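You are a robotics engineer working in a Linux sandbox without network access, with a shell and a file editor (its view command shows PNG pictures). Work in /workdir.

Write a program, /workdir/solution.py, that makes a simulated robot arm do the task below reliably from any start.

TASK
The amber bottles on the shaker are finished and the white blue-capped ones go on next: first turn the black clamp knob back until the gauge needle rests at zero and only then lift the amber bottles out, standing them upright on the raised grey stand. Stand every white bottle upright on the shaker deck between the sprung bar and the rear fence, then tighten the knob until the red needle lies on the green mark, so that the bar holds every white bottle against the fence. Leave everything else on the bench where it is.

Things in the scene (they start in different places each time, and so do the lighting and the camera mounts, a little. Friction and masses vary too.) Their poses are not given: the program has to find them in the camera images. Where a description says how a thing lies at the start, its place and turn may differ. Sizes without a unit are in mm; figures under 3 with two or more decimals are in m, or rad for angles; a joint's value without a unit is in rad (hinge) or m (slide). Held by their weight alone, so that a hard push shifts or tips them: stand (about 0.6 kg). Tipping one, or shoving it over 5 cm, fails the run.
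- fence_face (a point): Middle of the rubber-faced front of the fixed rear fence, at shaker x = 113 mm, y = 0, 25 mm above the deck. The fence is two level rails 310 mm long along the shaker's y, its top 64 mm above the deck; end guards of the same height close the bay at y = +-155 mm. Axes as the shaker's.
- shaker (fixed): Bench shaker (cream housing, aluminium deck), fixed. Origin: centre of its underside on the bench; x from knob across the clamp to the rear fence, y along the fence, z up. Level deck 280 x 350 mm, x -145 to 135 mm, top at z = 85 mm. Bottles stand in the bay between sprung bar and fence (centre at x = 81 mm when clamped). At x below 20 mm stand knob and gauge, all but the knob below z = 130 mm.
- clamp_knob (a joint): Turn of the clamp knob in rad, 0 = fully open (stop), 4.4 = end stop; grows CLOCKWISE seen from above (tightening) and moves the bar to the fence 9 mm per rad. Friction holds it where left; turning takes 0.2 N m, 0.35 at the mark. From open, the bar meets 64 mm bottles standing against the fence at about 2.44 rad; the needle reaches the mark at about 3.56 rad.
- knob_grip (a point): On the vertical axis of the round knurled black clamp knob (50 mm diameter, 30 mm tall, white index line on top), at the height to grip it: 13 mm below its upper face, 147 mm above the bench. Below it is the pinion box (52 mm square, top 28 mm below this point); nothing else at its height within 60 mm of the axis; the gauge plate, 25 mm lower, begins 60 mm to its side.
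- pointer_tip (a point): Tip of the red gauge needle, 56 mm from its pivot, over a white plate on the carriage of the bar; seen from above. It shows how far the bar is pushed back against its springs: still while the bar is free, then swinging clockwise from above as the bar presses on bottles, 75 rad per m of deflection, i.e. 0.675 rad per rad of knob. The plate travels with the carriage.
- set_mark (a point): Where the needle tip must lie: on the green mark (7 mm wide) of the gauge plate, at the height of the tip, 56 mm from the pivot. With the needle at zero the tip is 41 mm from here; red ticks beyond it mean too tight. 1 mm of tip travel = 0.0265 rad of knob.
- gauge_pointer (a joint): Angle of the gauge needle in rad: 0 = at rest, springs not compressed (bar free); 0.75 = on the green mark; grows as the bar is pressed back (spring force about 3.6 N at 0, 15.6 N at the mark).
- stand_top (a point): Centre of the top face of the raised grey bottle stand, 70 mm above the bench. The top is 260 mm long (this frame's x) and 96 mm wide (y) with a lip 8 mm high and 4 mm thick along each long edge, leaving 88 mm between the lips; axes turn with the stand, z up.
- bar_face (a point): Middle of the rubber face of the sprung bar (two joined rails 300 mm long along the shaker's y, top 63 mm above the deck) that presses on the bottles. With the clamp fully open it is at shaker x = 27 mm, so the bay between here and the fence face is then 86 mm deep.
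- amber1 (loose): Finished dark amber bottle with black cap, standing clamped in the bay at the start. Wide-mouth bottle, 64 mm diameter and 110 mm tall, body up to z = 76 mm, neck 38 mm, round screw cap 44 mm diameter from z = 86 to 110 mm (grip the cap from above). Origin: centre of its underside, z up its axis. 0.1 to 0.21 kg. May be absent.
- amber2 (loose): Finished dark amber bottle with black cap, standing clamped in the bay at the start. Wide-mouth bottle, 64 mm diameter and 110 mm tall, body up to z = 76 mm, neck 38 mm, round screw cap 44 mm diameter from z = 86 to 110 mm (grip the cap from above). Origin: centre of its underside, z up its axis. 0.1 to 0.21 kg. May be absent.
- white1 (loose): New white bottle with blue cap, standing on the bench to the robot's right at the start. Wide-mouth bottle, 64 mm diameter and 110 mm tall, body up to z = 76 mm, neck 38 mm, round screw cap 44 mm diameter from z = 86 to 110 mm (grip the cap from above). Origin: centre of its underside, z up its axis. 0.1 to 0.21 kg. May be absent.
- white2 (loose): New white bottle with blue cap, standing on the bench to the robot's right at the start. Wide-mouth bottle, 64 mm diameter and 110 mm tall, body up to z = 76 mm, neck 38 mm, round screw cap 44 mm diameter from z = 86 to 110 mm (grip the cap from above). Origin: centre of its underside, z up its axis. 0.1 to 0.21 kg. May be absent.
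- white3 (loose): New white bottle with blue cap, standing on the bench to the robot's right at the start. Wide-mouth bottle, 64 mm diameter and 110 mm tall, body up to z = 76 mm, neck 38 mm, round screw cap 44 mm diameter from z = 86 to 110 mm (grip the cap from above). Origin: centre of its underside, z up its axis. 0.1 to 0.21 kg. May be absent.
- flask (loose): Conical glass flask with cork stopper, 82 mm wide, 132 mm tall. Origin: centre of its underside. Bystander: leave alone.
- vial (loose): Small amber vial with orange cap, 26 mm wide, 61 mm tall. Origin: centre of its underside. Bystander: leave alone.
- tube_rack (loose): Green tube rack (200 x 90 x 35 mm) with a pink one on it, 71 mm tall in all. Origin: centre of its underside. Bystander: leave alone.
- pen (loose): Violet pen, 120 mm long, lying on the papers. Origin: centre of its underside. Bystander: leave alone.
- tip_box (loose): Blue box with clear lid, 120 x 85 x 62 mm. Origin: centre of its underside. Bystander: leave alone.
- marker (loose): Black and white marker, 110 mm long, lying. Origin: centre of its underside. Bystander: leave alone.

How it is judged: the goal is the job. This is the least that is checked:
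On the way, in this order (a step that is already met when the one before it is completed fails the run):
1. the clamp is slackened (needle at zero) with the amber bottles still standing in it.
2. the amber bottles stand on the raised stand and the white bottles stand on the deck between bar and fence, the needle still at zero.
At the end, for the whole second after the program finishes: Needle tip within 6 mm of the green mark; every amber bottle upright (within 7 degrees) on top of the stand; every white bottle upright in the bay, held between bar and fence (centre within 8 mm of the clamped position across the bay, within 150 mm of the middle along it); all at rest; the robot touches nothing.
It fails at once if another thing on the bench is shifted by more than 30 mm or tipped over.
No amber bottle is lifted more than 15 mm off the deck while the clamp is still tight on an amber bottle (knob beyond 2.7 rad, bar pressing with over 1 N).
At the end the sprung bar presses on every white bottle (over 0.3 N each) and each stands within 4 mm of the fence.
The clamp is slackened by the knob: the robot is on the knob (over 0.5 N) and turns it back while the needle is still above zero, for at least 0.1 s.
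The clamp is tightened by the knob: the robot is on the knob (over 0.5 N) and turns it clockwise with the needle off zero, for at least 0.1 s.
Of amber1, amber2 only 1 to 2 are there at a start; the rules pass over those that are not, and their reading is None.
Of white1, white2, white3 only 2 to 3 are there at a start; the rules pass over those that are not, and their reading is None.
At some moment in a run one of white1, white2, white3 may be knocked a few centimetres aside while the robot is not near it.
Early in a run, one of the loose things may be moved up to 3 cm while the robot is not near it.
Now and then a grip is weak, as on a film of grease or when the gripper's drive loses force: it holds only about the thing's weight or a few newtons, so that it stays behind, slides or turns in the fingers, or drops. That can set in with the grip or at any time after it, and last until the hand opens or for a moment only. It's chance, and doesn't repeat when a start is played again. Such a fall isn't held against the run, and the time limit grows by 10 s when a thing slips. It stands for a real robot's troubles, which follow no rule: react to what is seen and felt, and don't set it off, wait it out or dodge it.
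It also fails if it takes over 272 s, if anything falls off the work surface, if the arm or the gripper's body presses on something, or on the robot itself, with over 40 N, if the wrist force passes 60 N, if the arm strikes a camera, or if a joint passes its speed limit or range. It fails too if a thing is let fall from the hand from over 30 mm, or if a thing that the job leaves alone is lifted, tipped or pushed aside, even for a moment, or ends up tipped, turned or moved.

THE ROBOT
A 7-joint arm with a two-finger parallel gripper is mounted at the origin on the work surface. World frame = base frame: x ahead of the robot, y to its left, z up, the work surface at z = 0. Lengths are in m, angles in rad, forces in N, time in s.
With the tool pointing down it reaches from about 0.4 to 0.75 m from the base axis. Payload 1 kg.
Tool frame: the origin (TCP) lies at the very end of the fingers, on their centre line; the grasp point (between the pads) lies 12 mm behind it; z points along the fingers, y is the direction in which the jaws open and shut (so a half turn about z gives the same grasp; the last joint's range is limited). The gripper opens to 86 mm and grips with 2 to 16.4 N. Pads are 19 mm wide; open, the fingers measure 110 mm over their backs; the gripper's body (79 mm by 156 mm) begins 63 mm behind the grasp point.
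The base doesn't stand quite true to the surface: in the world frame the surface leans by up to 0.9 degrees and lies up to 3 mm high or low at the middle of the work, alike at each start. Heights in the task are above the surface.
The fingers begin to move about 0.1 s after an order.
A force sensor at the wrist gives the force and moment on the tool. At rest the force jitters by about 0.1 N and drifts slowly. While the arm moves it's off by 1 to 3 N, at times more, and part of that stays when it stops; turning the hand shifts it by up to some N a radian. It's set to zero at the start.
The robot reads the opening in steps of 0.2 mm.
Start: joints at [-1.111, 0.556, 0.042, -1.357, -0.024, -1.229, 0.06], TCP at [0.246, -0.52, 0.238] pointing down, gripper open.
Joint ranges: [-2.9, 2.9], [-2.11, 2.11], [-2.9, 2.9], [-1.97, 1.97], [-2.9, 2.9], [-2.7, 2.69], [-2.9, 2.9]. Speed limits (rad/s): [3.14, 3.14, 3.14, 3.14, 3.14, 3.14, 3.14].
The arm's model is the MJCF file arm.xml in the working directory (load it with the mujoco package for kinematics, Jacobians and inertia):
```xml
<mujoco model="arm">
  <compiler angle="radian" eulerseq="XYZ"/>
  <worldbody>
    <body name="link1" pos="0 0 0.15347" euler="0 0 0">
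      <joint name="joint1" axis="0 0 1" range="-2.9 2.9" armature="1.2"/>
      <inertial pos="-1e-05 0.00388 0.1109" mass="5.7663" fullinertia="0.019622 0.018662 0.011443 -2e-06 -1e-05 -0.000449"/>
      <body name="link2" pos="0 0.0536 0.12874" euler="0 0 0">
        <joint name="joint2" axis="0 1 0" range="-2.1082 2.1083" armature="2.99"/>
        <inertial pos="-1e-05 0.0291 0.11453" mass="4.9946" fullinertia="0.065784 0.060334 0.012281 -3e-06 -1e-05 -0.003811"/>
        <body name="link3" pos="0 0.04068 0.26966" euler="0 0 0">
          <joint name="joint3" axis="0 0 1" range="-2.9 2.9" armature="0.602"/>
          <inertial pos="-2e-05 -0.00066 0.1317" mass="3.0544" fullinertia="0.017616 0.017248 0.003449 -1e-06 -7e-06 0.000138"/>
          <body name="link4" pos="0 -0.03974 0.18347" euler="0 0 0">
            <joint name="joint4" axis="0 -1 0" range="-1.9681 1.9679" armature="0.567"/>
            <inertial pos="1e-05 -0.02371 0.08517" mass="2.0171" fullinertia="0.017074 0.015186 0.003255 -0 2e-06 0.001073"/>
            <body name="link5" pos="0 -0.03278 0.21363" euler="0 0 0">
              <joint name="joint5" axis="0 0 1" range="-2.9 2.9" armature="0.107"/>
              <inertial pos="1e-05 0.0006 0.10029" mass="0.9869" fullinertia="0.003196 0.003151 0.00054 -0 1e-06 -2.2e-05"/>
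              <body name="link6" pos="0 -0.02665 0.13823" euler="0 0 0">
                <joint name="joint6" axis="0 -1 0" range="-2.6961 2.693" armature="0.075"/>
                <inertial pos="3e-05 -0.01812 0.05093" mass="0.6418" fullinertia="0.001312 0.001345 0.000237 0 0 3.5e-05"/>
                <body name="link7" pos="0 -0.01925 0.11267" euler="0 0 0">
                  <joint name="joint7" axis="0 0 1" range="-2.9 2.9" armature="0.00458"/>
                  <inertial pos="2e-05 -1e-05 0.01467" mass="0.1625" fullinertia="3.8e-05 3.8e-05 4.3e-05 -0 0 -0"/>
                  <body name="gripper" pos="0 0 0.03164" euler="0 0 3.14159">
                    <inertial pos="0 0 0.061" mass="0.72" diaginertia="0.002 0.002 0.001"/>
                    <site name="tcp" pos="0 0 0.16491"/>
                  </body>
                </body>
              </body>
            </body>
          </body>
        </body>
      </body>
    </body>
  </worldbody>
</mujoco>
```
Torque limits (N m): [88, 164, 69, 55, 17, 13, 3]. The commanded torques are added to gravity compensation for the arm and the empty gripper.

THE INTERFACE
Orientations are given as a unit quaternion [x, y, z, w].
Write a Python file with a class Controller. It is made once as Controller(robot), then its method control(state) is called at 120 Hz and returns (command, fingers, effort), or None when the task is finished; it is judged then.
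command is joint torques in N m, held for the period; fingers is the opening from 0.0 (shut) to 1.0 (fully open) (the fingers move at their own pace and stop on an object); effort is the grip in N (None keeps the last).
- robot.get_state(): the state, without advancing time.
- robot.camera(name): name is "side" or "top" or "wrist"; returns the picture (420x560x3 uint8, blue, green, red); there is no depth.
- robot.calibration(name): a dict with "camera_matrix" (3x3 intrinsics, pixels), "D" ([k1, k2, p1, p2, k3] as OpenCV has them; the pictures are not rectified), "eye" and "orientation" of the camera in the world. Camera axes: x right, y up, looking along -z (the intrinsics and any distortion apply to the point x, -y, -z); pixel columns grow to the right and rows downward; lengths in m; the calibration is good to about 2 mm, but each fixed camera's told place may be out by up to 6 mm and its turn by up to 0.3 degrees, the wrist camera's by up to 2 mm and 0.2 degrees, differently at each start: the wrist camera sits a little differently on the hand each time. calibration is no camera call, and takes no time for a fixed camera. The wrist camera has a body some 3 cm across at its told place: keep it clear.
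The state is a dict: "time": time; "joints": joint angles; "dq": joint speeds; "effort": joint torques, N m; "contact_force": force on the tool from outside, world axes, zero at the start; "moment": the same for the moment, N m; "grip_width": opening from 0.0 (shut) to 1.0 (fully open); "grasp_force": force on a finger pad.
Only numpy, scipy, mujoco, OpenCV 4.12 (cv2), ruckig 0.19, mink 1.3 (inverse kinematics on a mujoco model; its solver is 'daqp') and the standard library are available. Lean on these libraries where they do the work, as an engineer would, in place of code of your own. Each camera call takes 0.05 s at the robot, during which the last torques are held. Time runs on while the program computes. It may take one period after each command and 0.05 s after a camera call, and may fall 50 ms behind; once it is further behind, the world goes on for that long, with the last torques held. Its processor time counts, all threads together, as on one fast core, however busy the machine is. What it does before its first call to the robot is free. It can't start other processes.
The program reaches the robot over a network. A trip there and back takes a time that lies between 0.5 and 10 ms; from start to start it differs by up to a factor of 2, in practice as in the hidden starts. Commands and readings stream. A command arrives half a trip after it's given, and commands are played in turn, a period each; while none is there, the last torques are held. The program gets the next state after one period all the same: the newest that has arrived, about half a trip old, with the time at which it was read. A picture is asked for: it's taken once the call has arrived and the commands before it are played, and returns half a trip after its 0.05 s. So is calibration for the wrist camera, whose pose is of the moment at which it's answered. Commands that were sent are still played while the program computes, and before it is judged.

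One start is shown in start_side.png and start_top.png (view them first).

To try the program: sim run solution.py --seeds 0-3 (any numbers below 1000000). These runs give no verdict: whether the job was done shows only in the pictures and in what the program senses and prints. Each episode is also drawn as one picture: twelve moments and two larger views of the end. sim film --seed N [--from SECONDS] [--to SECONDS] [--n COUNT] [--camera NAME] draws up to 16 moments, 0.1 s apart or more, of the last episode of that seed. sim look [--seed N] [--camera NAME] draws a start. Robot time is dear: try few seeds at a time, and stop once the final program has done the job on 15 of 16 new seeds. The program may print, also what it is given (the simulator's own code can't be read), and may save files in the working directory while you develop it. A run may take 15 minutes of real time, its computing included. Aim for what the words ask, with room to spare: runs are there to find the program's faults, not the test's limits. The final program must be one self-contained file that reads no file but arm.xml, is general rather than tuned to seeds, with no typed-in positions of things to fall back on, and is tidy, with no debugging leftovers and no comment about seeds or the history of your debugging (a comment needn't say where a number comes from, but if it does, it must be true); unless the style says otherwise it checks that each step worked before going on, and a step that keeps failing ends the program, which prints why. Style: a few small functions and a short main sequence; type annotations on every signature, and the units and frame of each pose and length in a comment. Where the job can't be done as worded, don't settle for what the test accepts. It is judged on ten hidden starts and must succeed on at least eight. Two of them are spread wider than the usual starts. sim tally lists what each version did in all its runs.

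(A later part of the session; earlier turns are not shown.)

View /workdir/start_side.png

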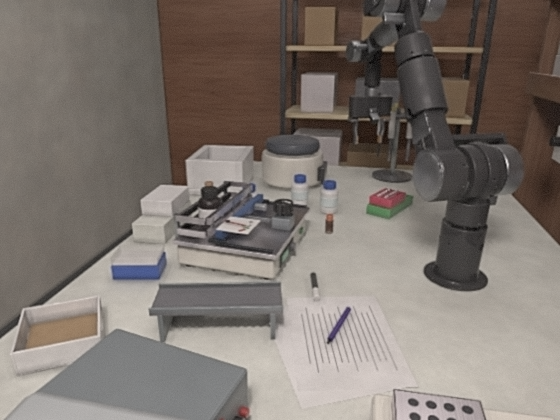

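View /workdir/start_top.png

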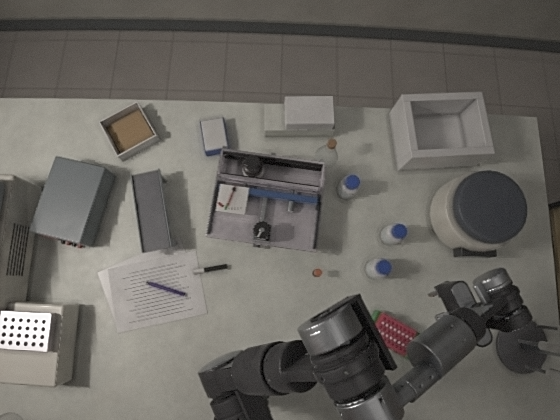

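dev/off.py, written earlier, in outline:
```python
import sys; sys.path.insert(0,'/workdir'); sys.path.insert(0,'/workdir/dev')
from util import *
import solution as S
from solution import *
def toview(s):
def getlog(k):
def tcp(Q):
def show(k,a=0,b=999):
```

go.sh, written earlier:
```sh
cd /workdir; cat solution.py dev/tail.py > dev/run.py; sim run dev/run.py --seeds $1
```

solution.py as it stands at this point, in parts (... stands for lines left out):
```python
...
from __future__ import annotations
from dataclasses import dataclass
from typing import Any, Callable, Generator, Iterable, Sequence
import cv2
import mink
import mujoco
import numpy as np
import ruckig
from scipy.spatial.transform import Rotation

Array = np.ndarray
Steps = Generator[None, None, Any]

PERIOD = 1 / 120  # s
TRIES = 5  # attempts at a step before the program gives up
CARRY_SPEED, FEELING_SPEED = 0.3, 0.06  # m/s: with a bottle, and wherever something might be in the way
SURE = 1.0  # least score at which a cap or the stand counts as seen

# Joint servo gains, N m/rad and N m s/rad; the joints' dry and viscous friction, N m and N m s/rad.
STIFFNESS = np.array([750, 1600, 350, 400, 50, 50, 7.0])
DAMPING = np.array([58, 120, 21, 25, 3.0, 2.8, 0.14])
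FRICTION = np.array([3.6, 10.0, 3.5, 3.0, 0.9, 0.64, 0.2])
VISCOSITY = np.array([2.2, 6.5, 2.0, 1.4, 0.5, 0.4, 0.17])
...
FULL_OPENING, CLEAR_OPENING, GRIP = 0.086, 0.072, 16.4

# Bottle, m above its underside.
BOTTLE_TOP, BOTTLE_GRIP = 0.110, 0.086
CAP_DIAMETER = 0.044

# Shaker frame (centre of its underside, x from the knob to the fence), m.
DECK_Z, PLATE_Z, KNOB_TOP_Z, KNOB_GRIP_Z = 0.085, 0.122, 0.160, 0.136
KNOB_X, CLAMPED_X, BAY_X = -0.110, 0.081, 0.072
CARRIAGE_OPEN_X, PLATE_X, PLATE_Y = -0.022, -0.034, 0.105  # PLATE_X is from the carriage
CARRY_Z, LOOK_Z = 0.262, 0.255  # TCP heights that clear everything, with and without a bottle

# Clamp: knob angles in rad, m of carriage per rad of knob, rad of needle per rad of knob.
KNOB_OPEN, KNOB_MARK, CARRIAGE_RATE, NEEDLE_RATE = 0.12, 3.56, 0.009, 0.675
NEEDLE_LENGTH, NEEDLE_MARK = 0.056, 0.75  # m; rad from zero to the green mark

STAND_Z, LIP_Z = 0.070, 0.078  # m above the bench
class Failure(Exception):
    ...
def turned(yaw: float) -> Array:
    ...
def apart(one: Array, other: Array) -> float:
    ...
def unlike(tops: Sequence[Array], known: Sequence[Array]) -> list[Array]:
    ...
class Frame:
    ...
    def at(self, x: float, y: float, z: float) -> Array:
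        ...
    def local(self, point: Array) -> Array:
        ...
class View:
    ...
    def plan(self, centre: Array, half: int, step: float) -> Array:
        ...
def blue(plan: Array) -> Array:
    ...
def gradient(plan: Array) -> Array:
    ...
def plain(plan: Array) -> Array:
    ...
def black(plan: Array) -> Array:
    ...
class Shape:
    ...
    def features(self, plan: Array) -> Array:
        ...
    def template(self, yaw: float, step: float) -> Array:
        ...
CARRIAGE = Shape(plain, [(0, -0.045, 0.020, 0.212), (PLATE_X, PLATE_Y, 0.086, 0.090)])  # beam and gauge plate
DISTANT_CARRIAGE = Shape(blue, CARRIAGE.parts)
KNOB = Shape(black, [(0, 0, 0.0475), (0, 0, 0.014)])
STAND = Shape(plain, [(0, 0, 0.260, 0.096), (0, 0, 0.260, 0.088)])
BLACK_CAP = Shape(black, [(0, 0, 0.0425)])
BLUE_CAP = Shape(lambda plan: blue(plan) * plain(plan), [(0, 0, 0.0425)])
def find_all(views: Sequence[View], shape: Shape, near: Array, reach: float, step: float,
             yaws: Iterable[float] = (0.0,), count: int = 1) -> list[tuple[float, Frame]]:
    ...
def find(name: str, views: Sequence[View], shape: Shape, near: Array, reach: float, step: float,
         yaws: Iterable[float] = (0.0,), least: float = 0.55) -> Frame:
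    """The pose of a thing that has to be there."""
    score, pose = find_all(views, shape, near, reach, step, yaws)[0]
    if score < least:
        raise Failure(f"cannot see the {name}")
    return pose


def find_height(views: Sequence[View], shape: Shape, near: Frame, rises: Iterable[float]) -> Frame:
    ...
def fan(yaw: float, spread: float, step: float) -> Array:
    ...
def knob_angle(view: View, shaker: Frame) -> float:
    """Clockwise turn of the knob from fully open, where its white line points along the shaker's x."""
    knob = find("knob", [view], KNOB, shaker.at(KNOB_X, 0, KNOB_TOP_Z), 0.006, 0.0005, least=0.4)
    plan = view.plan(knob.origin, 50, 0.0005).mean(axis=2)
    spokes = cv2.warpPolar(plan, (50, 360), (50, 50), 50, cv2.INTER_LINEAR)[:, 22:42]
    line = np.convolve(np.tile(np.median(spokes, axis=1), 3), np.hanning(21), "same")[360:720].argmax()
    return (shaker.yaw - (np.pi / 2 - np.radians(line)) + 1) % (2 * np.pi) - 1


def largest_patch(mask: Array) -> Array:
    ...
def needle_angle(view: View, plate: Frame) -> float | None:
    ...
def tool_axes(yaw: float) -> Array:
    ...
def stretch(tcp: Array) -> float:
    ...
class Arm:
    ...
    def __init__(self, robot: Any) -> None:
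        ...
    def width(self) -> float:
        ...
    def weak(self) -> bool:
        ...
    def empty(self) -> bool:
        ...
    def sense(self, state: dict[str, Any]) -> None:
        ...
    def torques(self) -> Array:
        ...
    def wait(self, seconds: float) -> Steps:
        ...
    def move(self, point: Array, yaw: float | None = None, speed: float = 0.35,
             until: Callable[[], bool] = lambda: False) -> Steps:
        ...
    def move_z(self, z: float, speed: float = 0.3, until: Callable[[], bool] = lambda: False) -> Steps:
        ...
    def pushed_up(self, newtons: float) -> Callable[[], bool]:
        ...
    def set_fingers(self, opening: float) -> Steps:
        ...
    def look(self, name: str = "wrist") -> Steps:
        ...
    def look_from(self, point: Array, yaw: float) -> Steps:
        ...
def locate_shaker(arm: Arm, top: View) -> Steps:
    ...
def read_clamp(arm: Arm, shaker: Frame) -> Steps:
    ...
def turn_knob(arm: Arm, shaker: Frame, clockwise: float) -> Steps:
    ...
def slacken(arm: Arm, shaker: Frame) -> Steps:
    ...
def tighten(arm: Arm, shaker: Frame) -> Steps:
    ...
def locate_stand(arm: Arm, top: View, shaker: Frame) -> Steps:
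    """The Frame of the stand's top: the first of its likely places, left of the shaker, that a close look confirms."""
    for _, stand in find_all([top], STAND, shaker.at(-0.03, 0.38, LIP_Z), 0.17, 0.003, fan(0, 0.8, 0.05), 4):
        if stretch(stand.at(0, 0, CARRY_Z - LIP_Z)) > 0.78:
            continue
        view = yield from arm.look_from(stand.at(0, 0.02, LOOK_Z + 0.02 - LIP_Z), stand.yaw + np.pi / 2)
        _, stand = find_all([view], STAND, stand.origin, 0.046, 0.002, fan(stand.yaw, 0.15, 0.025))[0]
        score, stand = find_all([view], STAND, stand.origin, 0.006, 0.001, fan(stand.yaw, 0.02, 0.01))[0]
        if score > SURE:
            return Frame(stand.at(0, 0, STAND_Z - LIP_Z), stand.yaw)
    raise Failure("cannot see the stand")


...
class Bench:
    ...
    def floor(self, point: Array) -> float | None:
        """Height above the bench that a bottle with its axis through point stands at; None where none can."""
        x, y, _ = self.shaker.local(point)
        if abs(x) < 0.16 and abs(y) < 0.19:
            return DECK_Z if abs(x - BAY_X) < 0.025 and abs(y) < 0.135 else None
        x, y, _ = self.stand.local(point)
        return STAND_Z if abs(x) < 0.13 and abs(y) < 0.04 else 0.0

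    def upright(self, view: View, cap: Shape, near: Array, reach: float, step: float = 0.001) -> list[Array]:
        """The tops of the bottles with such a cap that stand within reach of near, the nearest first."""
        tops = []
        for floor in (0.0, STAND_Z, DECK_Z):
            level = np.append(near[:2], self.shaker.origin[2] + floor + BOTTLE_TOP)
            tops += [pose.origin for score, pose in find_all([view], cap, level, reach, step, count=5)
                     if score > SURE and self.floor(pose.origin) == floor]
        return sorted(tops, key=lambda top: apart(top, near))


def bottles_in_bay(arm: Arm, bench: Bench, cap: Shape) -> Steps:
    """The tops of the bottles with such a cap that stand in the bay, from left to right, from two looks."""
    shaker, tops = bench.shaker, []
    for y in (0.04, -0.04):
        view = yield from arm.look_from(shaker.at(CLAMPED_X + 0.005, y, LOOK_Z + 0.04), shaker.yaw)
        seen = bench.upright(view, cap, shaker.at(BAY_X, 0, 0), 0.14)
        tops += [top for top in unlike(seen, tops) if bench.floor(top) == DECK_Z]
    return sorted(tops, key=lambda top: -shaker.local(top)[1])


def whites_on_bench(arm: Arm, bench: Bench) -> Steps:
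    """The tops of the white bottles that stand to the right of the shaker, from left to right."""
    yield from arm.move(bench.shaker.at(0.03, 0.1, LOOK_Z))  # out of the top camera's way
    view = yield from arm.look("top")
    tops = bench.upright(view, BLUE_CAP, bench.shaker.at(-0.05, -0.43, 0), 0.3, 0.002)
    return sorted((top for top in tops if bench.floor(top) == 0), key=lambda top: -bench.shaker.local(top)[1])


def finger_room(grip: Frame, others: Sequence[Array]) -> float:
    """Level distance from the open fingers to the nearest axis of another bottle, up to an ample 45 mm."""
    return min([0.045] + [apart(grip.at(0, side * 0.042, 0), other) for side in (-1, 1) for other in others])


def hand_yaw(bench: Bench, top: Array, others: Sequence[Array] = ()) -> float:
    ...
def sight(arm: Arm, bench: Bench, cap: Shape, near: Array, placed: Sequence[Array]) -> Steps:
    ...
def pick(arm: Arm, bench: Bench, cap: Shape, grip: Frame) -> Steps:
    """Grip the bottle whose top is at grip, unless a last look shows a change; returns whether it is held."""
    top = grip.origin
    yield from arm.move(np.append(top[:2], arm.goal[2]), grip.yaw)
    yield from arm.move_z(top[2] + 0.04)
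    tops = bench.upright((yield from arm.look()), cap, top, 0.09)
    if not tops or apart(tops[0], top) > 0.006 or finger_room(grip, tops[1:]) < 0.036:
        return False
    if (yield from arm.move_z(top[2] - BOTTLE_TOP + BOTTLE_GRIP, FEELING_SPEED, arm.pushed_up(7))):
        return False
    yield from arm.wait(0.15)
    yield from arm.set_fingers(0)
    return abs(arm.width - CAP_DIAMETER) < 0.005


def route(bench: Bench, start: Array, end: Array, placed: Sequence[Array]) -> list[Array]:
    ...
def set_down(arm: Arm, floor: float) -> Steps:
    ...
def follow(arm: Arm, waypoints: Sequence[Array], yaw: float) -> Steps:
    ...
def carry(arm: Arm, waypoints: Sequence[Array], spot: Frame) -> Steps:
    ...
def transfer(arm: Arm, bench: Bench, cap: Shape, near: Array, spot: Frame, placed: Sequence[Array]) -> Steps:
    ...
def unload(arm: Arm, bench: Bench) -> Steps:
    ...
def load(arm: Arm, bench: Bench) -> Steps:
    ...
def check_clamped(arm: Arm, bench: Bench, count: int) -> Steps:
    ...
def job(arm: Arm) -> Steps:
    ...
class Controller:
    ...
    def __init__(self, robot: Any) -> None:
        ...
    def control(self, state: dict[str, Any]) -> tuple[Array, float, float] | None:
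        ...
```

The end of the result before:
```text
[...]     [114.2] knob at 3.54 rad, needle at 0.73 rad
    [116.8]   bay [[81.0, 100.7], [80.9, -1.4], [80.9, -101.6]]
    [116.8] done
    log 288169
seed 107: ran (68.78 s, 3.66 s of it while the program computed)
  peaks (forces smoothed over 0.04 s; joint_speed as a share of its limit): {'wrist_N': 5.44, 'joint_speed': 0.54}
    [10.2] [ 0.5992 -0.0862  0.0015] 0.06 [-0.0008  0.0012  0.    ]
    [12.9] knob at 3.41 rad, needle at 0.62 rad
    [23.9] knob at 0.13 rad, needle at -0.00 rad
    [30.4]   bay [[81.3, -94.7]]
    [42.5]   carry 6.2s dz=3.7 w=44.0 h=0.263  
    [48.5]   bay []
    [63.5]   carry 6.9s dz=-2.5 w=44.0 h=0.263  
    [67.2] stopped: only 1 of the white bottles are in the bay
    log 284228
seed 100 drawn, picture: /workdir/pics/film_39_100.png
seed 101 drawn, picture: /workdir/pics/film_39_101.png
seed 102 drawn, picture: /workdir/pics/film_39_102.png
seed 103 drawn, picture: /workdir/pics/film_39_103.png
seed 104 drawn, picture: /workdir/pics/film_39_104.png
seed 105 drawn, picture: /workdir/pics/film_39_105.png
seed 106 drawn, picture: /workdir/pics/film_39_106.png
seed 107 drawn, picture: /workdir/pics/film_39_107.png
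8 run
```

```bash
cd /workdir/dev; sed -n '/seed 107: ran/,/log/p' b1.txt | grep sight; python -c "
from off import *
vs,V,F,L=getlog(284228)
i=[n for n in range(len(V)) if V[n]['name']=='top'];print(i)
for f in F:
    if f['shape']=='BLUE_CAP' and f['views'][0] in i: print(f['views'],f['near'],[(round(s,2),o[:2].round(3).tolist()) for s,o,y in f['r']])
cv2.imwrite('../m.png',np.vstack([np.hstack([vs[n].image for n in i]),np.hstack([vs[n].image for n in (i[1]+1,i[1]+2,i[1]+3)])]))
"
```

View /workdir/m.png

```text
    [32.1]   sight [-2. -2.] shaker [ 79.2 -96.6 195. ] n 0
    [45.0]   sight [ 1. -5.] shaker [-77.1 312.6 180. ] n 0
    [52.3]   sight [-1.  5.] shaker [-220.9 -222.4  110. ] n 0
    [65.9]   sight [ 1. -1.] shaker [ 72.9 100.9 195. ] n 0
[0, 15, 19]
[15] [ 0.575  -0.5184  0.1115] [(1.43, [0.393, -0.326]), (0.48, [0.581, -0.228]), (0.37, [0.415, -0.648]), (0.36, [0.279, -0.416]), (0.36, [0.853, -0.666])]
[15] [ 0.575  -0.5184  0.1815] [(1.37, [0.385, -0.31]), (0.46, [0.577, -0.218]), (0.37, [0.279, -0.396]), (0.35, [0.817, -0.63]), (0.35, [0.295, -0.334])]
[15] [ 0.575  -0.5184  0.1965] [(1.34, [0.383, -0.308]), (0.42, [0.573, -0.218]), (0.37, [0.279, -0.392]), (0.35, [0.809, -0.622]), (0.33, [0.295, -0.332])]
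[19] [ 0.575  -0.5184  0.1115] [(0.49, [0.595, -0.226]), (0.38, [0.415, -0.648]), (0.37, [0.851, -0.666]), (0.36, [0.279, -0.416]), (0.35, [0.655, -0.338])]
[19] [ 0.575  -0.5184  0.1815] [(0.47, [0.577, -0.218]), (0.38, [0.279, -0.396]), (0.37, [0.817, -0.63]), (0.36, [0.295, -0.334]), (0.33, [0.639, -0.218])]
[19] [ 0.575  -0.5184  0.1965] [(0.45, [0.573, -0.218]), (0.38, [0.279, -0.392]), (0.37, [0.809, -0.622]), (0.35, [0.295, -0.332]), (0.32, [0.635, -0.218])]
```

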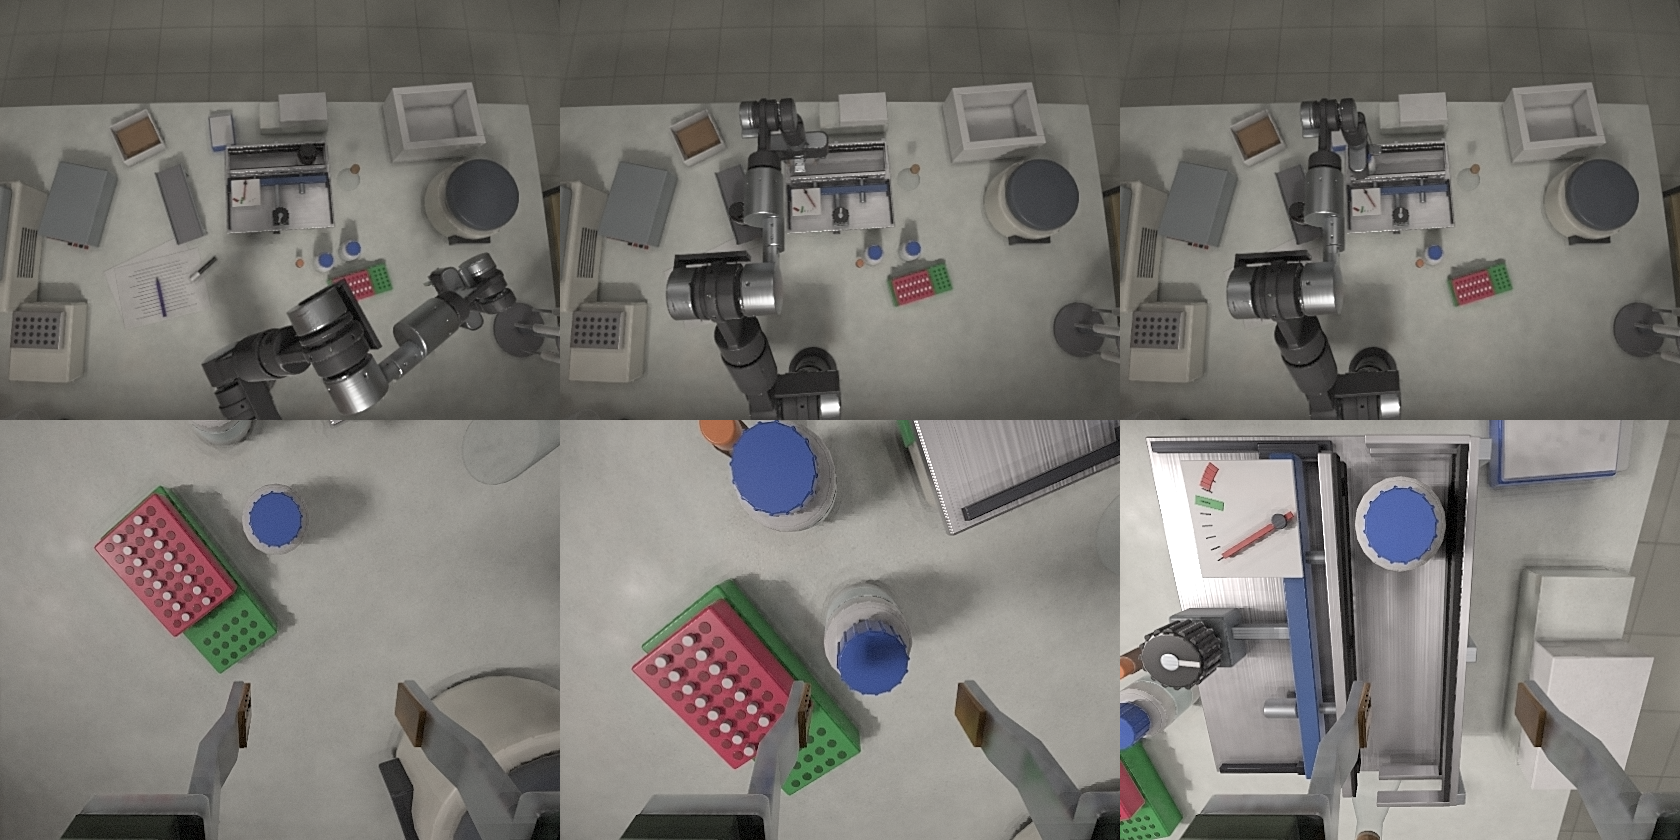

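```bash
cd /workdir; python - <<'E'
s=open('solution.py').read()
def rep(a,b):
    global s
    assert s.count(a)==1,a
    s=s.replace(a,b)
rep("TRIES = 5 ","TRIES = 7 ")
rep("white bottles that stand to the right of the shaker, from left to right.","white bottles that stand on the bench itself, from left to right.")
rep("bench.shaker.at(-0.05, -0.43, 0), 0.3, 0.002)","bench.shaker.at(-0.05, -0.3, 0), 0.44, 0.002)")
a=s.index("def finger_room"); b=s.index("def sight")
s=s[:a]+'''def finger_room(bench: Bench, grip: Frame, others: Sequence[Array]) -> float:
    """How well the open fingers clear other bottles and the shaker's edge: 0 is just enough, 1 is ample."""
    room = [1.0]
    for finger in (grip.at(0, side * (CLEAR_OPENING / 2 + 0.006), 0) for side in (-1, 1)):
        room += [(apart(finger, other) - 0.036) / 0.009 for other in others]
        if bench.floor(grip.origin) == 0:
            room.append((max(np.abs(bench.shaker.local(finger)[:2]) - DECK_EDGE) - 0.012) / 0.033)
    return min(room)


def hand_yaw(bench: Bench, top: Array, others: Sequence[Array] = ()) -> float:
    """Yaw to grip a bottle with: jaws across the bay, unless joint 7's range or lack of room forbids it."""
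    best = min(bench.shaker.yaw + np.pi / 2, np.arctan2(top[1], top[0]) + 1.9)
    return max(best - np.arange(0, 2.8, 0.25), key=lambda yaw: finger_room(bench, Frame(top, yaw), others))


'''+s[b:]
rep("finger_room(grip, tops[1:]) < 0.036","finger_room(bench, grip, tops[1:]) < 0")
rep("KNOB_X, CLAMPED_X, BAY_X = -0.110, 0.081, 0.072\n","DECK_EDGE = np.array([0.145, 0.175])  # from the origin, along x and y\nKNOB_X, CLAMPED_X, BAY_X = -0.110, 0.081, 0.072  # BAY_X is where bottles go into the open bay\n")
rep("""        if abs(x) < 0.16 and abs(y) < 0.19:
""","""        if np.all(np.abs([x, y]) < DECK_EDGE + 0.015):
""")
open('solution.py','w').write(s)
E
cd dev; cat > ev6.py <<'E'
from off import *
import glob,re,time
txt=open('b1.txt').read()
for m in re.finditer(r'seed (\d+): ran.*?\] \[([^\]]+)\] (\S+) \[.*?log (\d+)',txt,re.S):
    sh=Frame(np.array(m[2].split(),float),float(m[3]));vs,V,F,L=getlog(int(m[4]))
    st=[f for f in F if f['shape']=='STAND'][-1]['r'][0];b=Bench(sh,Frame(st[1],st[2]))
    t=time.process_time()
    print(m[1],round(st[0],2),[sum(b.floor(p)==0 for p in b.upright(vs[n],BLUE_CAP,sh.at(-0.05,-0.3,0),0.44,0.002)) for n in range(len(V)) if V[n]['name']=='top'],round(time.process_time()-t,2),
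      'black min',min(round(max(g['r'][0][0] for g in F if g['views']==f['views'] and g['shape']=='BLACK_CAP'),2) for f in F if f['shape']=='BLACK_CAP' and f['reach']!=0.14),
      'knob',min(round(f['r'][0][0],2) for f in F if f['shape']=='KNOB'),'q',abs(L[:,1:8]).max(0).round(2))
for p in ([-0.19,-0.08],[-0.21,-0.05],[0,-0.21],[-0.19,-0.2],[0,-0.3]):
    top=sh.at(*p,0.11);y=hand_yaw(b,top);print(p,round(y,2),finger_room(b,Frame(top,y),[]))
E
python ev6.py
```

```text
100 1.39 [3, 3, 2, 1, 0] 5.6 black min 1.39 knob 0.98 q [1.11 1.02 0.38 1.82 0.27 1.64 1.97]
101 1.4 [2, 2, 1, 0] 5.63 black min 1.37 knob 1.1 q [1.11 0.83 0.28 1.8  0.25 1.53 2.08]
102 1.35 [3, 3, 2, 1, 0] 5.7 black min 1.28 knob 0.97 q [1.11 1.02 0.2  1.8  0.1  1.71 1.98]
103 1.1 [2, 2, 1, 0] 3.99 black min 1.24 knob 0.89 q [1.11 1.03 0.25 1.8  0.18 1.65 2.13]
104 1.26 [2, 2, 1, 0] 3.85 black min 1.12 knob 0.62 q [1.11 0.89 0.25 1.81 0.08 1.59 1.98]
105 1.38 [3, 3, 2, 1, 0] 4.73 black min 1.24 knob 0.94 q [1.11 0.9  0.15 1.78 0.11 1.6  1.98]
106 1.32 [3, 3, 2, 1, 0] 5.03 black min 1.1 knob 0.98 q [1.11 0.87 0.36 1.81 0.25 1.53 2.05]
107 1.34 [2, 2, 1] 3.09 black min 1.15 knob 1.01 q [1.11 0.99 0.07 1.75 0.06 1.7  2.  ]
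[-0.19, -0.08] -0.0 0.9177912632543339
[-0.21, -0.05] 0.54 1.0
[0, -0.21] 1.45 0.46763130399816144
[-0.19, -0.2] 1.04 1.0
[0, -0.3] 1.34 1.0
```

```bash
cd /workdir/dev; python -c "
from off import *
ims=[]
def add(k,sel):
    vs,V,F,L=getlog(k)
    for f in F:
        if sel(f,F): 
            im=vs[f['views'][0]].image.copy();cv2.putText(im,f\"{k} {f['shape']} {f['r'][0][0]:.2f} r={f['reach']} t={f['t']:.0f}\",(5,410),0,0.7,(0,255,255),2);ims.append(im);print(k,f['shape'],f['r'][0],f['near'])
add(301302,lambda f,F:f['shape']=='STAND' and f['reach']<0.01)
add(314244,lambda f,F:f['shape']=='KNOB' and f['r'][0][0]<0.95)
for k in (314244,288169,284228): add(k,lambda f,F:f['shape']=='BLACK_CAP' and f['reach']!=0.14 and 1<f['r'][0][0]<1.16 and f['r'][0][0]==max(g['r'][0][0] for g in F if g['views']==f['views']))
ims=ims[:9];ims+=[ims[0]*0]*(-len(ims)%3)
cv2.imwrite('../m.png',np.vstack([np.hstack(ims[i:i+3]) for i in range(0,len(ims),3)]))
"
```

View /workdir/m.png

```text
301302 STAND (1.1020814180374146, array([0.5501, 0.2489, 0.0795]), np.float64(0.2150000000000008)) [0.5491 0.2499 0.0795]
314244 KNOB (0.784774124622345, array([0.4856, 0.042 , 0.1615]), 0.0) [0.4801 0.046  0.1615]
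314244 KNOB (0.7469482421875, array([0.4821, 0.041 , 0.1615]), 0.0) [0.4801 0.046  0.1615]
314244 KNOB (0.6389694213867188, array([0.4839, 0.041 , 0.1615]), 0.0) [0.4839 0.0415 0.1615]
314244 KNOB (0.6195472478866577, array([0.4834, 0.041 , 0.1615]), 0.0) [0.4839 0.0415 0.1615]
314244 KNOB (0.6174887418746948, array([0.4834, 0.041 , 0.1615]), 0.0) [0.4839 0.0415 0.1615]
314244 KNOB (0.6364784240722656, array([0.4834, 0.0415, 0.1615]), 0.0) [0.4839 0.0415 0.1615]
314244 BLACK_CAP (1.1189852952957153, array([0.4721, 0.3503, 0.1815]), 0.0) [0.4721 0.3503 0.1815]
288169 BLACK_CAP (1.1003690958023071, array([0.6319, 0.0631, 0.1965]), 0.0) [0.6319 0.0651 0.1965]
284228 BLACK_CAP (1.1537878513336182, array([ 0.685 , -0.1778,  0.1965]), 0.0) [ 0.684  -0.1778  0.1965]
```

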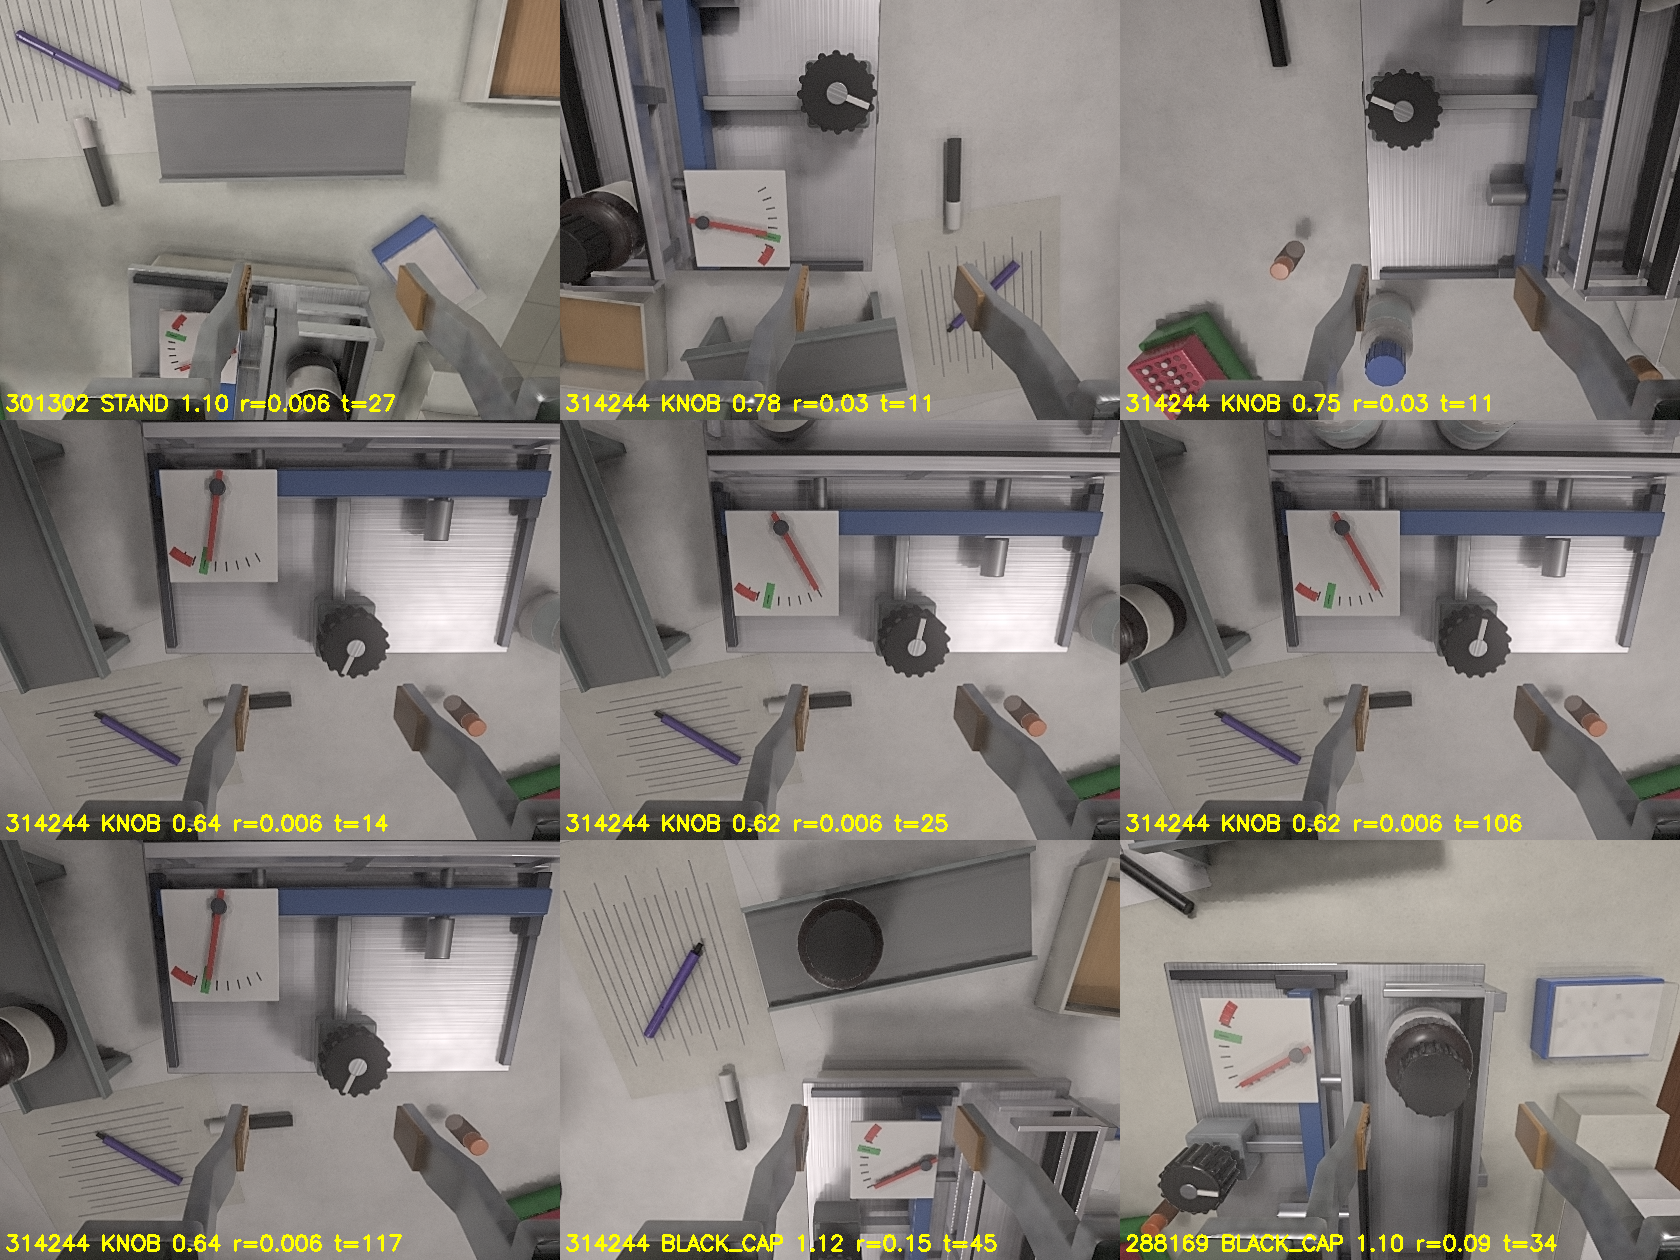

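```bash
cd /workdir/dev; cat > ev7.py <<'E'
from off import *
import re,sys
txt=''.join(open(f).read() for f in sys.argv[1:]);A={}
for m in re.finditer(r'seed (\d+): ran.*?\] \[([^\]]+)\] (\S+) \[.*?log (\d+)',txt,re.S):
    sh=Frame(np.array(m[2].split(),float),float(m[3]));vs,V,F,L=getlog(int(m[4]))
    st=[f for f in F if f['shape']=='STAND'][-1]['r'][0];b=Bench(sh,Frame(st[1],st[2]))
    for f in F:
        if 'CAP' in f['shape']:
            for s,o,_ in f['r']:
                fl=b.floor(o)
                if fl is not None and abs(o[2]-sh.origin[2]-0.11-fl)<1e-4 and 0.62<s<1.2: A.setdefault(f['shape'],[]).append((round(s,2),m[1],f['views'][0],f['reach'],fl,(sh.local(o)[:2]*1000).round().tolist(),round(apart(o,f['near'])*1000)))
for k in A:
    print(k)
    for a in sorted(A[k],reverse=True)[:45]: print('  ',a)
E
python ev7.py b1.txt
```

```text
BLACK_CAP
   (1.16, '107', 12, 0.15, 0.07, [-77.0, 313.0], 5)
   (1.15, '107', 11, 0.09, 0.085, [80.0, -97.0], 1)
   (1.15, '104', 8, 0.14, 0.085, [82.0, 105.0], 105)
   (1.12, '104', 12, 0.15, 0.07, [-105.0, 309.0], 0)
   (1.1, '106', 11, 0.09, 0.085, [81.0, 108.0], 2)
   (1.03, '104', 9, 0.14, 0.085, [82.0, 104.0], 104)
   (0.93, '106', 9, 0.14, 0.085, [82.0, 109.0], 109)
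   (0.84, '101', 15, 0.15, 0.0, [-26.0, -195.0], 168)
   (0.75, '104', 12, 0.15, 0.0, [-135.0, 364.0], 62)
   (0.75, '102', 10, 0.15, 0.085, [81.0, -24.0], 131)
   (0.75, '101', 10, 0.15, 0.0, [161.0, 89.0], 81)
   (0.72, '102', 16, 0.09, 0.085, [59.0, -24.0], 70)
   (0.71, '101', 17, 0.15, 0.0, [-114.0, 416.0], 108)
   (0.7, '101', 11, 0.09, 0.085, [73.0, 16.0], 64)
   (0.65, '102', 14, 0.14, 0.085, [75.0, -34.0], 34)
   (0.65, '102', 9, 0.14, 0.085, [67.0, -34.0], 35)
   (0.65, '100', 10, 0.15, 0.0, [186.0, -213.0], 161)
   (0.64, '102', 17, 0.15, 0.0, [130.0, 358.0], 114)
   (0.64, '102', 15, 0.15, 0.0, [213.0, -144.0], 145)
   (0.63, '107', 9, 0.14, 0.0, [178.0, 130.0], 168)
   (0.63, '106', 12, 0.15, 0.07, [13.0, 345.0], 103)
   (0.63, '102', 15, 0.15, 0.0, [222.0, -233.0], 202)
   (0.63, '101', 12, 0.15, 0.07, [-17.0, 354.0], 103)
   (0.62, '105', 9, 0.14, 0.0, [182.0, -98.0], 147)
   (0.62, '102', 13, 0.14, 0.085, [62.0, -9.0], 13)
BLUE_CAP
   (1.0, '106', 21, 0.09, 0.0, [-142.0, -369.0], 63)
   (0.75, '106', 17, 0.09, 0.0, [-73.0, -351.0], 99)
   (0.62, '102', 36, 0.14, 0.0, [185.0, 5.0], 113)
```

```bash
cd /workdir; python - <<'E'
s=open('solution.py').read()
def rep(a,b):
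    global s
    assert s.count(a)==1,a
    s=s.replace(a,b)
rep("SURE = 1.0  # least score at which a cap or the stand counts as seen","CAP_SCORE, STAND_SCORE = 0.88, 0.95  # least match at which these count as seen")
rep("        if score > SURE:\n            return Frame","        if score > STAND_SCORE:\n            return Frame")
rep("if score > SURE and","if score > CAP_SCORE and")
rep(", from left to right, from two looks.",", from left to right.")
rep("""    for y in (0.04, -0.04):
        view = yield from arm.look_from(shaker.at(CLAMPED_X + 0.005, y, LOOK_Z + 0.04), shaker.yaw)
        seen = bench.upright(view, cap, shaker.at(BAY_X, 0, 0), 0.14)
""","""    for y in (0.085, 0.0, -0.085):
        view = yield from arm.look_from(shaker.at(CLAMPED_X, y, LOOK_Z + 0.01), shaker.yaw)
        seen = bench.upright(view, cap, shaker.at(BAY_X, y, 0), 0.058)
""")
rep("yaws: Iterable[float] = (0.0,), least: float = 0.55) -> Frame:","yaws: Iterable[float] = (0.0,)) -> Frame:")
rep("    if score < least:\n","    if score < 0.4:\n")
rep(", 0.006, 0.0005, least=0.4)",", 0.006, 0.0005)")
open('solution.py','w').write(s)
E
bash dev/go.sh 28,38,41,107 > dev/b2.txt; grep -v -e 'bottle . stands' -e sight -e printed dev/b2.txt; cd dev; python ev7.py b2.txt; python - <<'E'
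from off import *
import re
for k in re.findall(r'log (\d+)',open('b2.txt').read()):
    print(k,[(f['shape'][:3],round(f['r'][0][0],2)) for f in getlog(int(k))[2] if 'CAP' not in f['shape'] and f['reach']!=0.012])
E
```

```text
seed 28: ran (126.38 s, 5.71 s of it while the program computed)
  peaks (forces smoothed over 0.04 s; joint_speed as a share of its limit): {'wrist_N': 5.04, 'joint_speed': 0.51}
    [10.8] [0.6058 0.0341 0.    ] -0.065 [-0.002   0.0022  0.    ]
    [13.8] knob at 3.53 rad, needle at 0.71 rad
    [24.9] knob at 0.09 rad, needle at -0.01 rad
    [32.6]   bay [[80.5, 47.5], [81.0, -100.4]]
    [44.4]   carry 5.9s dz=0.4 w=44.0 h=0.262  
    [51.5]   bay [[82.0, -100.4]]
    [63.6]   carry 6.4s dz=0.2 w=44.0 h=0.262  
    [70.7]   bay []
    [86.1]   carry 6.7s dz=-1.3 w=44.0 h=0.262  
    [103.8]   carry 6.2s dz=-0.2 w=44.0 h=0.262  
    [110.1] knob at 0.09 rad, needle at -0.01 rad
    [121.3] knob at 3.57 rad, needle at 0.75 rad
    [125.0]   bay [[80.9, 102.6], [80.9, 1.6]]
    [125.0] done
    log 312519
seed 38: ran (106.44 s, 4.98 s of it while the program computed)
  peaks (forces smoothed over 0.04 s; joint_speed as a share of its limit): {'wrist_N': 4.93, 'joint_speed': 0.51}
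    [10.7] [0.5628 0.0487 0.003 ] 0.034 [0.0005 0.0008 0.    ]
    [13.8] knob at 3.49 rad, needle at 0.67 rad
    [24.9] knob at 0.14 rad, needle at 0.00 rad
    [32.5]   bay [[80.8, 77.7]]
    [44.1]   carry 5.7s dz=0.4 w=44.0 h=0.265  
    [51.2]   bay []
    [66.5]   carry 6.8s dz=-1.7 w=44.0 h=0.265  
    [83.6]   carry 6.2s dz=-0.2 w=44.0 h=0.265  
    [90.0] knob at 0.09 rad, needle at 0.00 rad
    [101.3] knob at 3.58 rad, needle at 0.76 rad
    [104.9]   bay [[81.6, 101.7], [81.0, 0.7]]
    [104.9] done
    log 290142
seed 41: ran (143.5 s, 5.28 s of it while the program computed)
  peaks (forces smoothed over 0.04 s; joint_speed as a share of its limit): {'wrist_N': 5.26, 'joint_speed': 0.52}
    [10.8] [0.5642 0.0372 0.003 ] 0.05 [-0.0013  0.0012  0.    ]
    [13.3] knob at 3.38 rad, needle at 0.61 rad
    [24.3] knob at 0.19 rad, needle at -0.01 rad
    [31.7]   bay [[82.3, 90.5], [81.6, -72.5]]
    [43.5]   carry 5.8s dz=0.8 w=44.0 h=0.265  
    [50.8]   bay [[81.6, -72.5]]
    [62.9]   carry 6.2s dz=0.6 w=44.0 h=0.265  
    [70.0]   bay []
    [85.0]   carry 6.2s dz=0.4 w=44.0 h=0.265  
    [102.5]   carry 6.6s dz=-1.7 w=44.0 h=0.265  
    [120.5]   carry 6.3s dz=-0.6 w=44.0 h=0.265  
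    [127.1] knob at 0.10 rad, needle at -0.01 rad
    [138.4] knob at 3.54 rad, needle at 0.76 rad
    [142.0]   bay [[81.9, 102.5], [81.0, 0.5], [81.1, -102.5]]
    [142.0] done
    log 279552
seed 107: ran (106.32 s, 5.61 s of it while the program computed)
  peaks (forces smoothed over 0.04 s; joint_speed as a share of its limit): {'wrist_N': 5.28, 'joint_speed': 0.58}
    [10.3] [ 0.5992 -0.0862  0.0015] 0.06 [-0.0008  0.0012  0.    ]
    [13.8] knob at 3.34 rad, needle at 0.62 rad
    [24.7] knob at 0.16 rad, needle at -0.00 rad
    [32.5]   bay [[79.4, -95.5]]
    [44.6]   carry 6.3s dz=1.2 w=44.0 h=0.263  
    [51.8]   bay []
    [66.8]   carry 7.0s dz=-2.7 w=44.0 h=0.263  
    [83.9]   carry 6.6s dz=-2.9 w=44.0 h=0.263  
    [90.1] knob at 0.18 rad, needle at -0.00 rad
    [101.2] knob at 3.55 rad, needle at 0.73 rad
    [104.9]   bay [[82.1, 102.4], [81.9, -1.6]]
    [104.9] done
    log 284228
seed 28 drawn, picture: /workdir/pics/film_43_28.png
seed 38 drawn, picture: /workdir/pics/film_43_38.png
seed 41 drawn, picture: /workdir/pics/film_43_41.png
seed 107 drawn, picture: /workdir/pics/film_43_107.png
4 run
BLACK_CAP
   (1.18, '107', 12, 0.09, 0.085, [80.0, -95.0], 1)
   (1.15, '38', 13, 0.15, 0.07, [-34.0, 322.0], 2)
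   (1.12, '41', 12, 0.09, 0.085, [81.0, 90.0], 1)
   (1.08, '38', 11, 0.15, 0.085, [81.0, 79.0], 1)
   (0.98, '41', 18, 0.09, 0.085, [81.0, -72.0], 1)
   (0.8, '41', 12, 0.09, 0.085, [75.0, 6.0], 85)
   (0.76, '28', 12, 0.09, 0.085, [74.0, -18.0], 66)
   (0.73, '41', 19, 0.15, 0.0, [-121.0, 212.0], 173)
   (0.71, '41', 17, 0.15, 0.0, [226.0, -156.0], 166)
   (0.63, '41', 13, 0.15, 0.07, [8.0, 322.0], 103)
   (0.63, '41', 11, 0.15, 0.085, [80.0, -58.0], 148)
   (0.63, '38', 13, 0.15, 0.07, [68.0, 322.0], 101)
BLUE_CAP
   (0.83, '38', 18, 0.15, 0.0, [-37.0, -394.0], 165)
   (0.74, '28', 24, 0.15, 0.0, [9.0, -394.0], 150)
312519 [('DIS', 0.97), ('CAR', 1.13), ('KNO', 1.08), ('KNO', 1.08), ('CAR', 1.25), ('KNO', 1.0), ('KNO', 0.97), ('STA', 1.1), ('STA', 1.18), ('STA', 1.13), ('KNO', 0.98), ('KNO', 0.99)]
290142 [('DIS', 1.05), ('CAR', 1.31), ('KNO', 1.07), ('KNO', 1.08), ('CAR', 1.41), ('KNO', 0.96), ('KNO', 0.91), ('STA', 1.08), ('STA', 1.25), ('STA', 1.38), ('KNO', 0.93), ('KNO', 0.95)]
279552 [('DIS', 0.75), ('CAR', 1.35), ('KNO', 1.21), ('KNO', 1.18), ('CAR', 1.47), ('KNO', 0.89), ('KNO', 0.88), ('STA', 1.46), ('STA', 1.42), ('STA', 1.44), ('KNO', 0.93), ('KNO', 0.88)]
284228 [('DIS', 1.09), ('CAR', 1.36), ('KNO', 1.2), ('KNO', 1.13), ('CAR', 1.43), ('KNO', 1.02), ('KNO', 1.01), ('STA', 1.28), ('STA', 1.4), ('STA', 1.34), ('KNO', 1.01), ('KNO', 1.01)]
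```

```bash
cd /workdir; python - <<'E'
s=open('solution.py').read()
def rep(a,b):
    global s
    assert s.count(a)==1,a
    s=s.replace(a,b)
rep("""    tops = bench.upright((yield from arm.look()), cap, top, 0.09)
    if not tops or apart(tops[0], top) > 0.006 or finger_room(bench, grip, tops[1:]) < 0:
        return False
""","""    view = yield from arm.look()
    still_there = find_all([view], cap, top, 0.004, 0.001)[0][0] > 0.7
    if not still_there or finger_room(bench, grip, unlike(bench.upright(view, cap, top, 0.09), [top])) < 0:
        return False
""")
open('solution.py','w').write(s)
E
cat > dev/inject.py <<'E'

_n=[0]; _c2=carry
def carry(arm,w,spot):
    _n[0]+=1; n=_n[0]
    if n==2:
        off=turned(spot.yaw)@[0,-0.025,0]; w=list(w[:-1])+[w[-1]+off]; print("INJECT blocked")
    for _ in _c2(arm,w,spot):
        if n==4 and apart(arm.goal,w[-1])<0.09 and arm.opening==0: arm.opening=0.05; print("INJECT drop over bay"); t=_NOW[0]
        if n==6 and arm.goal[2]>w[0][2]-0.001 and apart(arm.goal,w[0])>0.06 and arm.opening==0 and 't' not in locals(): arm.opening=0.05; print("INJECT drop over bench"); t=_NOW[0]
        if 't' in locals() and _NOW[0]>t+0.2: arm.opening=1e-6
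        yield
E
cat solution.py dev/tail.py dev/inject.py > dev/run_inject.py; sim run dev/run_inject.py --seeds 100 | grep -v printed
```

```text
seed 100: ran (140.37 s, 5.31 s of it while the program computed)
  peaks (forces smoothed over 0.04 s; joint_speed as a share of its limit): {'wrist_N': 9.26, 'joint_speed': 0.52}
    [10.5] [ 0.5551 -0.0102  0.003 ] -0.113 [0.0009 0.0012 0.    ]
    [13.1] knob at 3.59 rad, needle at 0.72 rad
    [24.4] knob at 0.04 rad, needle at -0.00 rad
    [32.2]   bay [[81.7, -90.9]]
    [34.2]   sight [-1.  0.] shaker [ 80.7 -91.1 195. ] n 0
    [44.5]   carry 6.4s dz=1.2 w=44.0 h=0.265  
    [47.0]   sight [-1.  1.] shaker [-116.9  315.5  180. ] n 0
    [47.0] amber bottle 1 stands on the stand
    [51.6]   bay []
    [56.1]   sight [4. 5.] shaker [  34.6 -353.8  110. ] n 2
    [60.3] INJECT blocked
    [72.0]   carry 11.7s dz=-86.7 w=44.0 h=0.265  
    [74.7]   sight [1. 0.] shaker [  35.6 -353.7  110. ] n 2
    [74.7] the bottle is not in its place: trying again
    [85.4]   carry 6.4s dz=-0.0 w=44.0 h=0.265  
    [87.9]   sight [0. 2.] shaker [ 71.8 104.  195. ] n 0
    [87.9] white bottle 1 stands in the bay
    [92.1]   sight [1. 7.] shaker [ -84.  -381.4  110. ] n 1
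    [99.3] INJECT drop over bay
    [99.7]   carry 3.3s dz=91.0 w=30.2 h=0.265 WEAK 2.98..3.32 min 0.0 LOST
    [101.6]   sight [ 7. -5.] shaker [ 79.5  -5.3 195. ] n 0
    [101.6] white bottle 2 stands in the bay
    [106.2]   sight [4. 2.] shaker [  -2.  -509.9  110. ] n 0
    [117.0]   carry 6.0s dz=5.2 w=43.8 h=0.265  
    [119.4]   sight [1. 2.] shaker [ 72.8 -99.9 195. ] n 0
    [119.4] white bottle 3 stands in the bay
    [123.8] knob at 0.04 rad, needle at -0.00 rad
    [135.1] knob at 3.59 rad, needle at 0.77 rad
    [138.9]   bay [[82.0, 103.2], [81.7, -5.9], [82.6, -98.9]]
    [138.9] done
    log 307857
seed 100 drawn, picture: /workdir/pics/film_44_100.png
1 run
```

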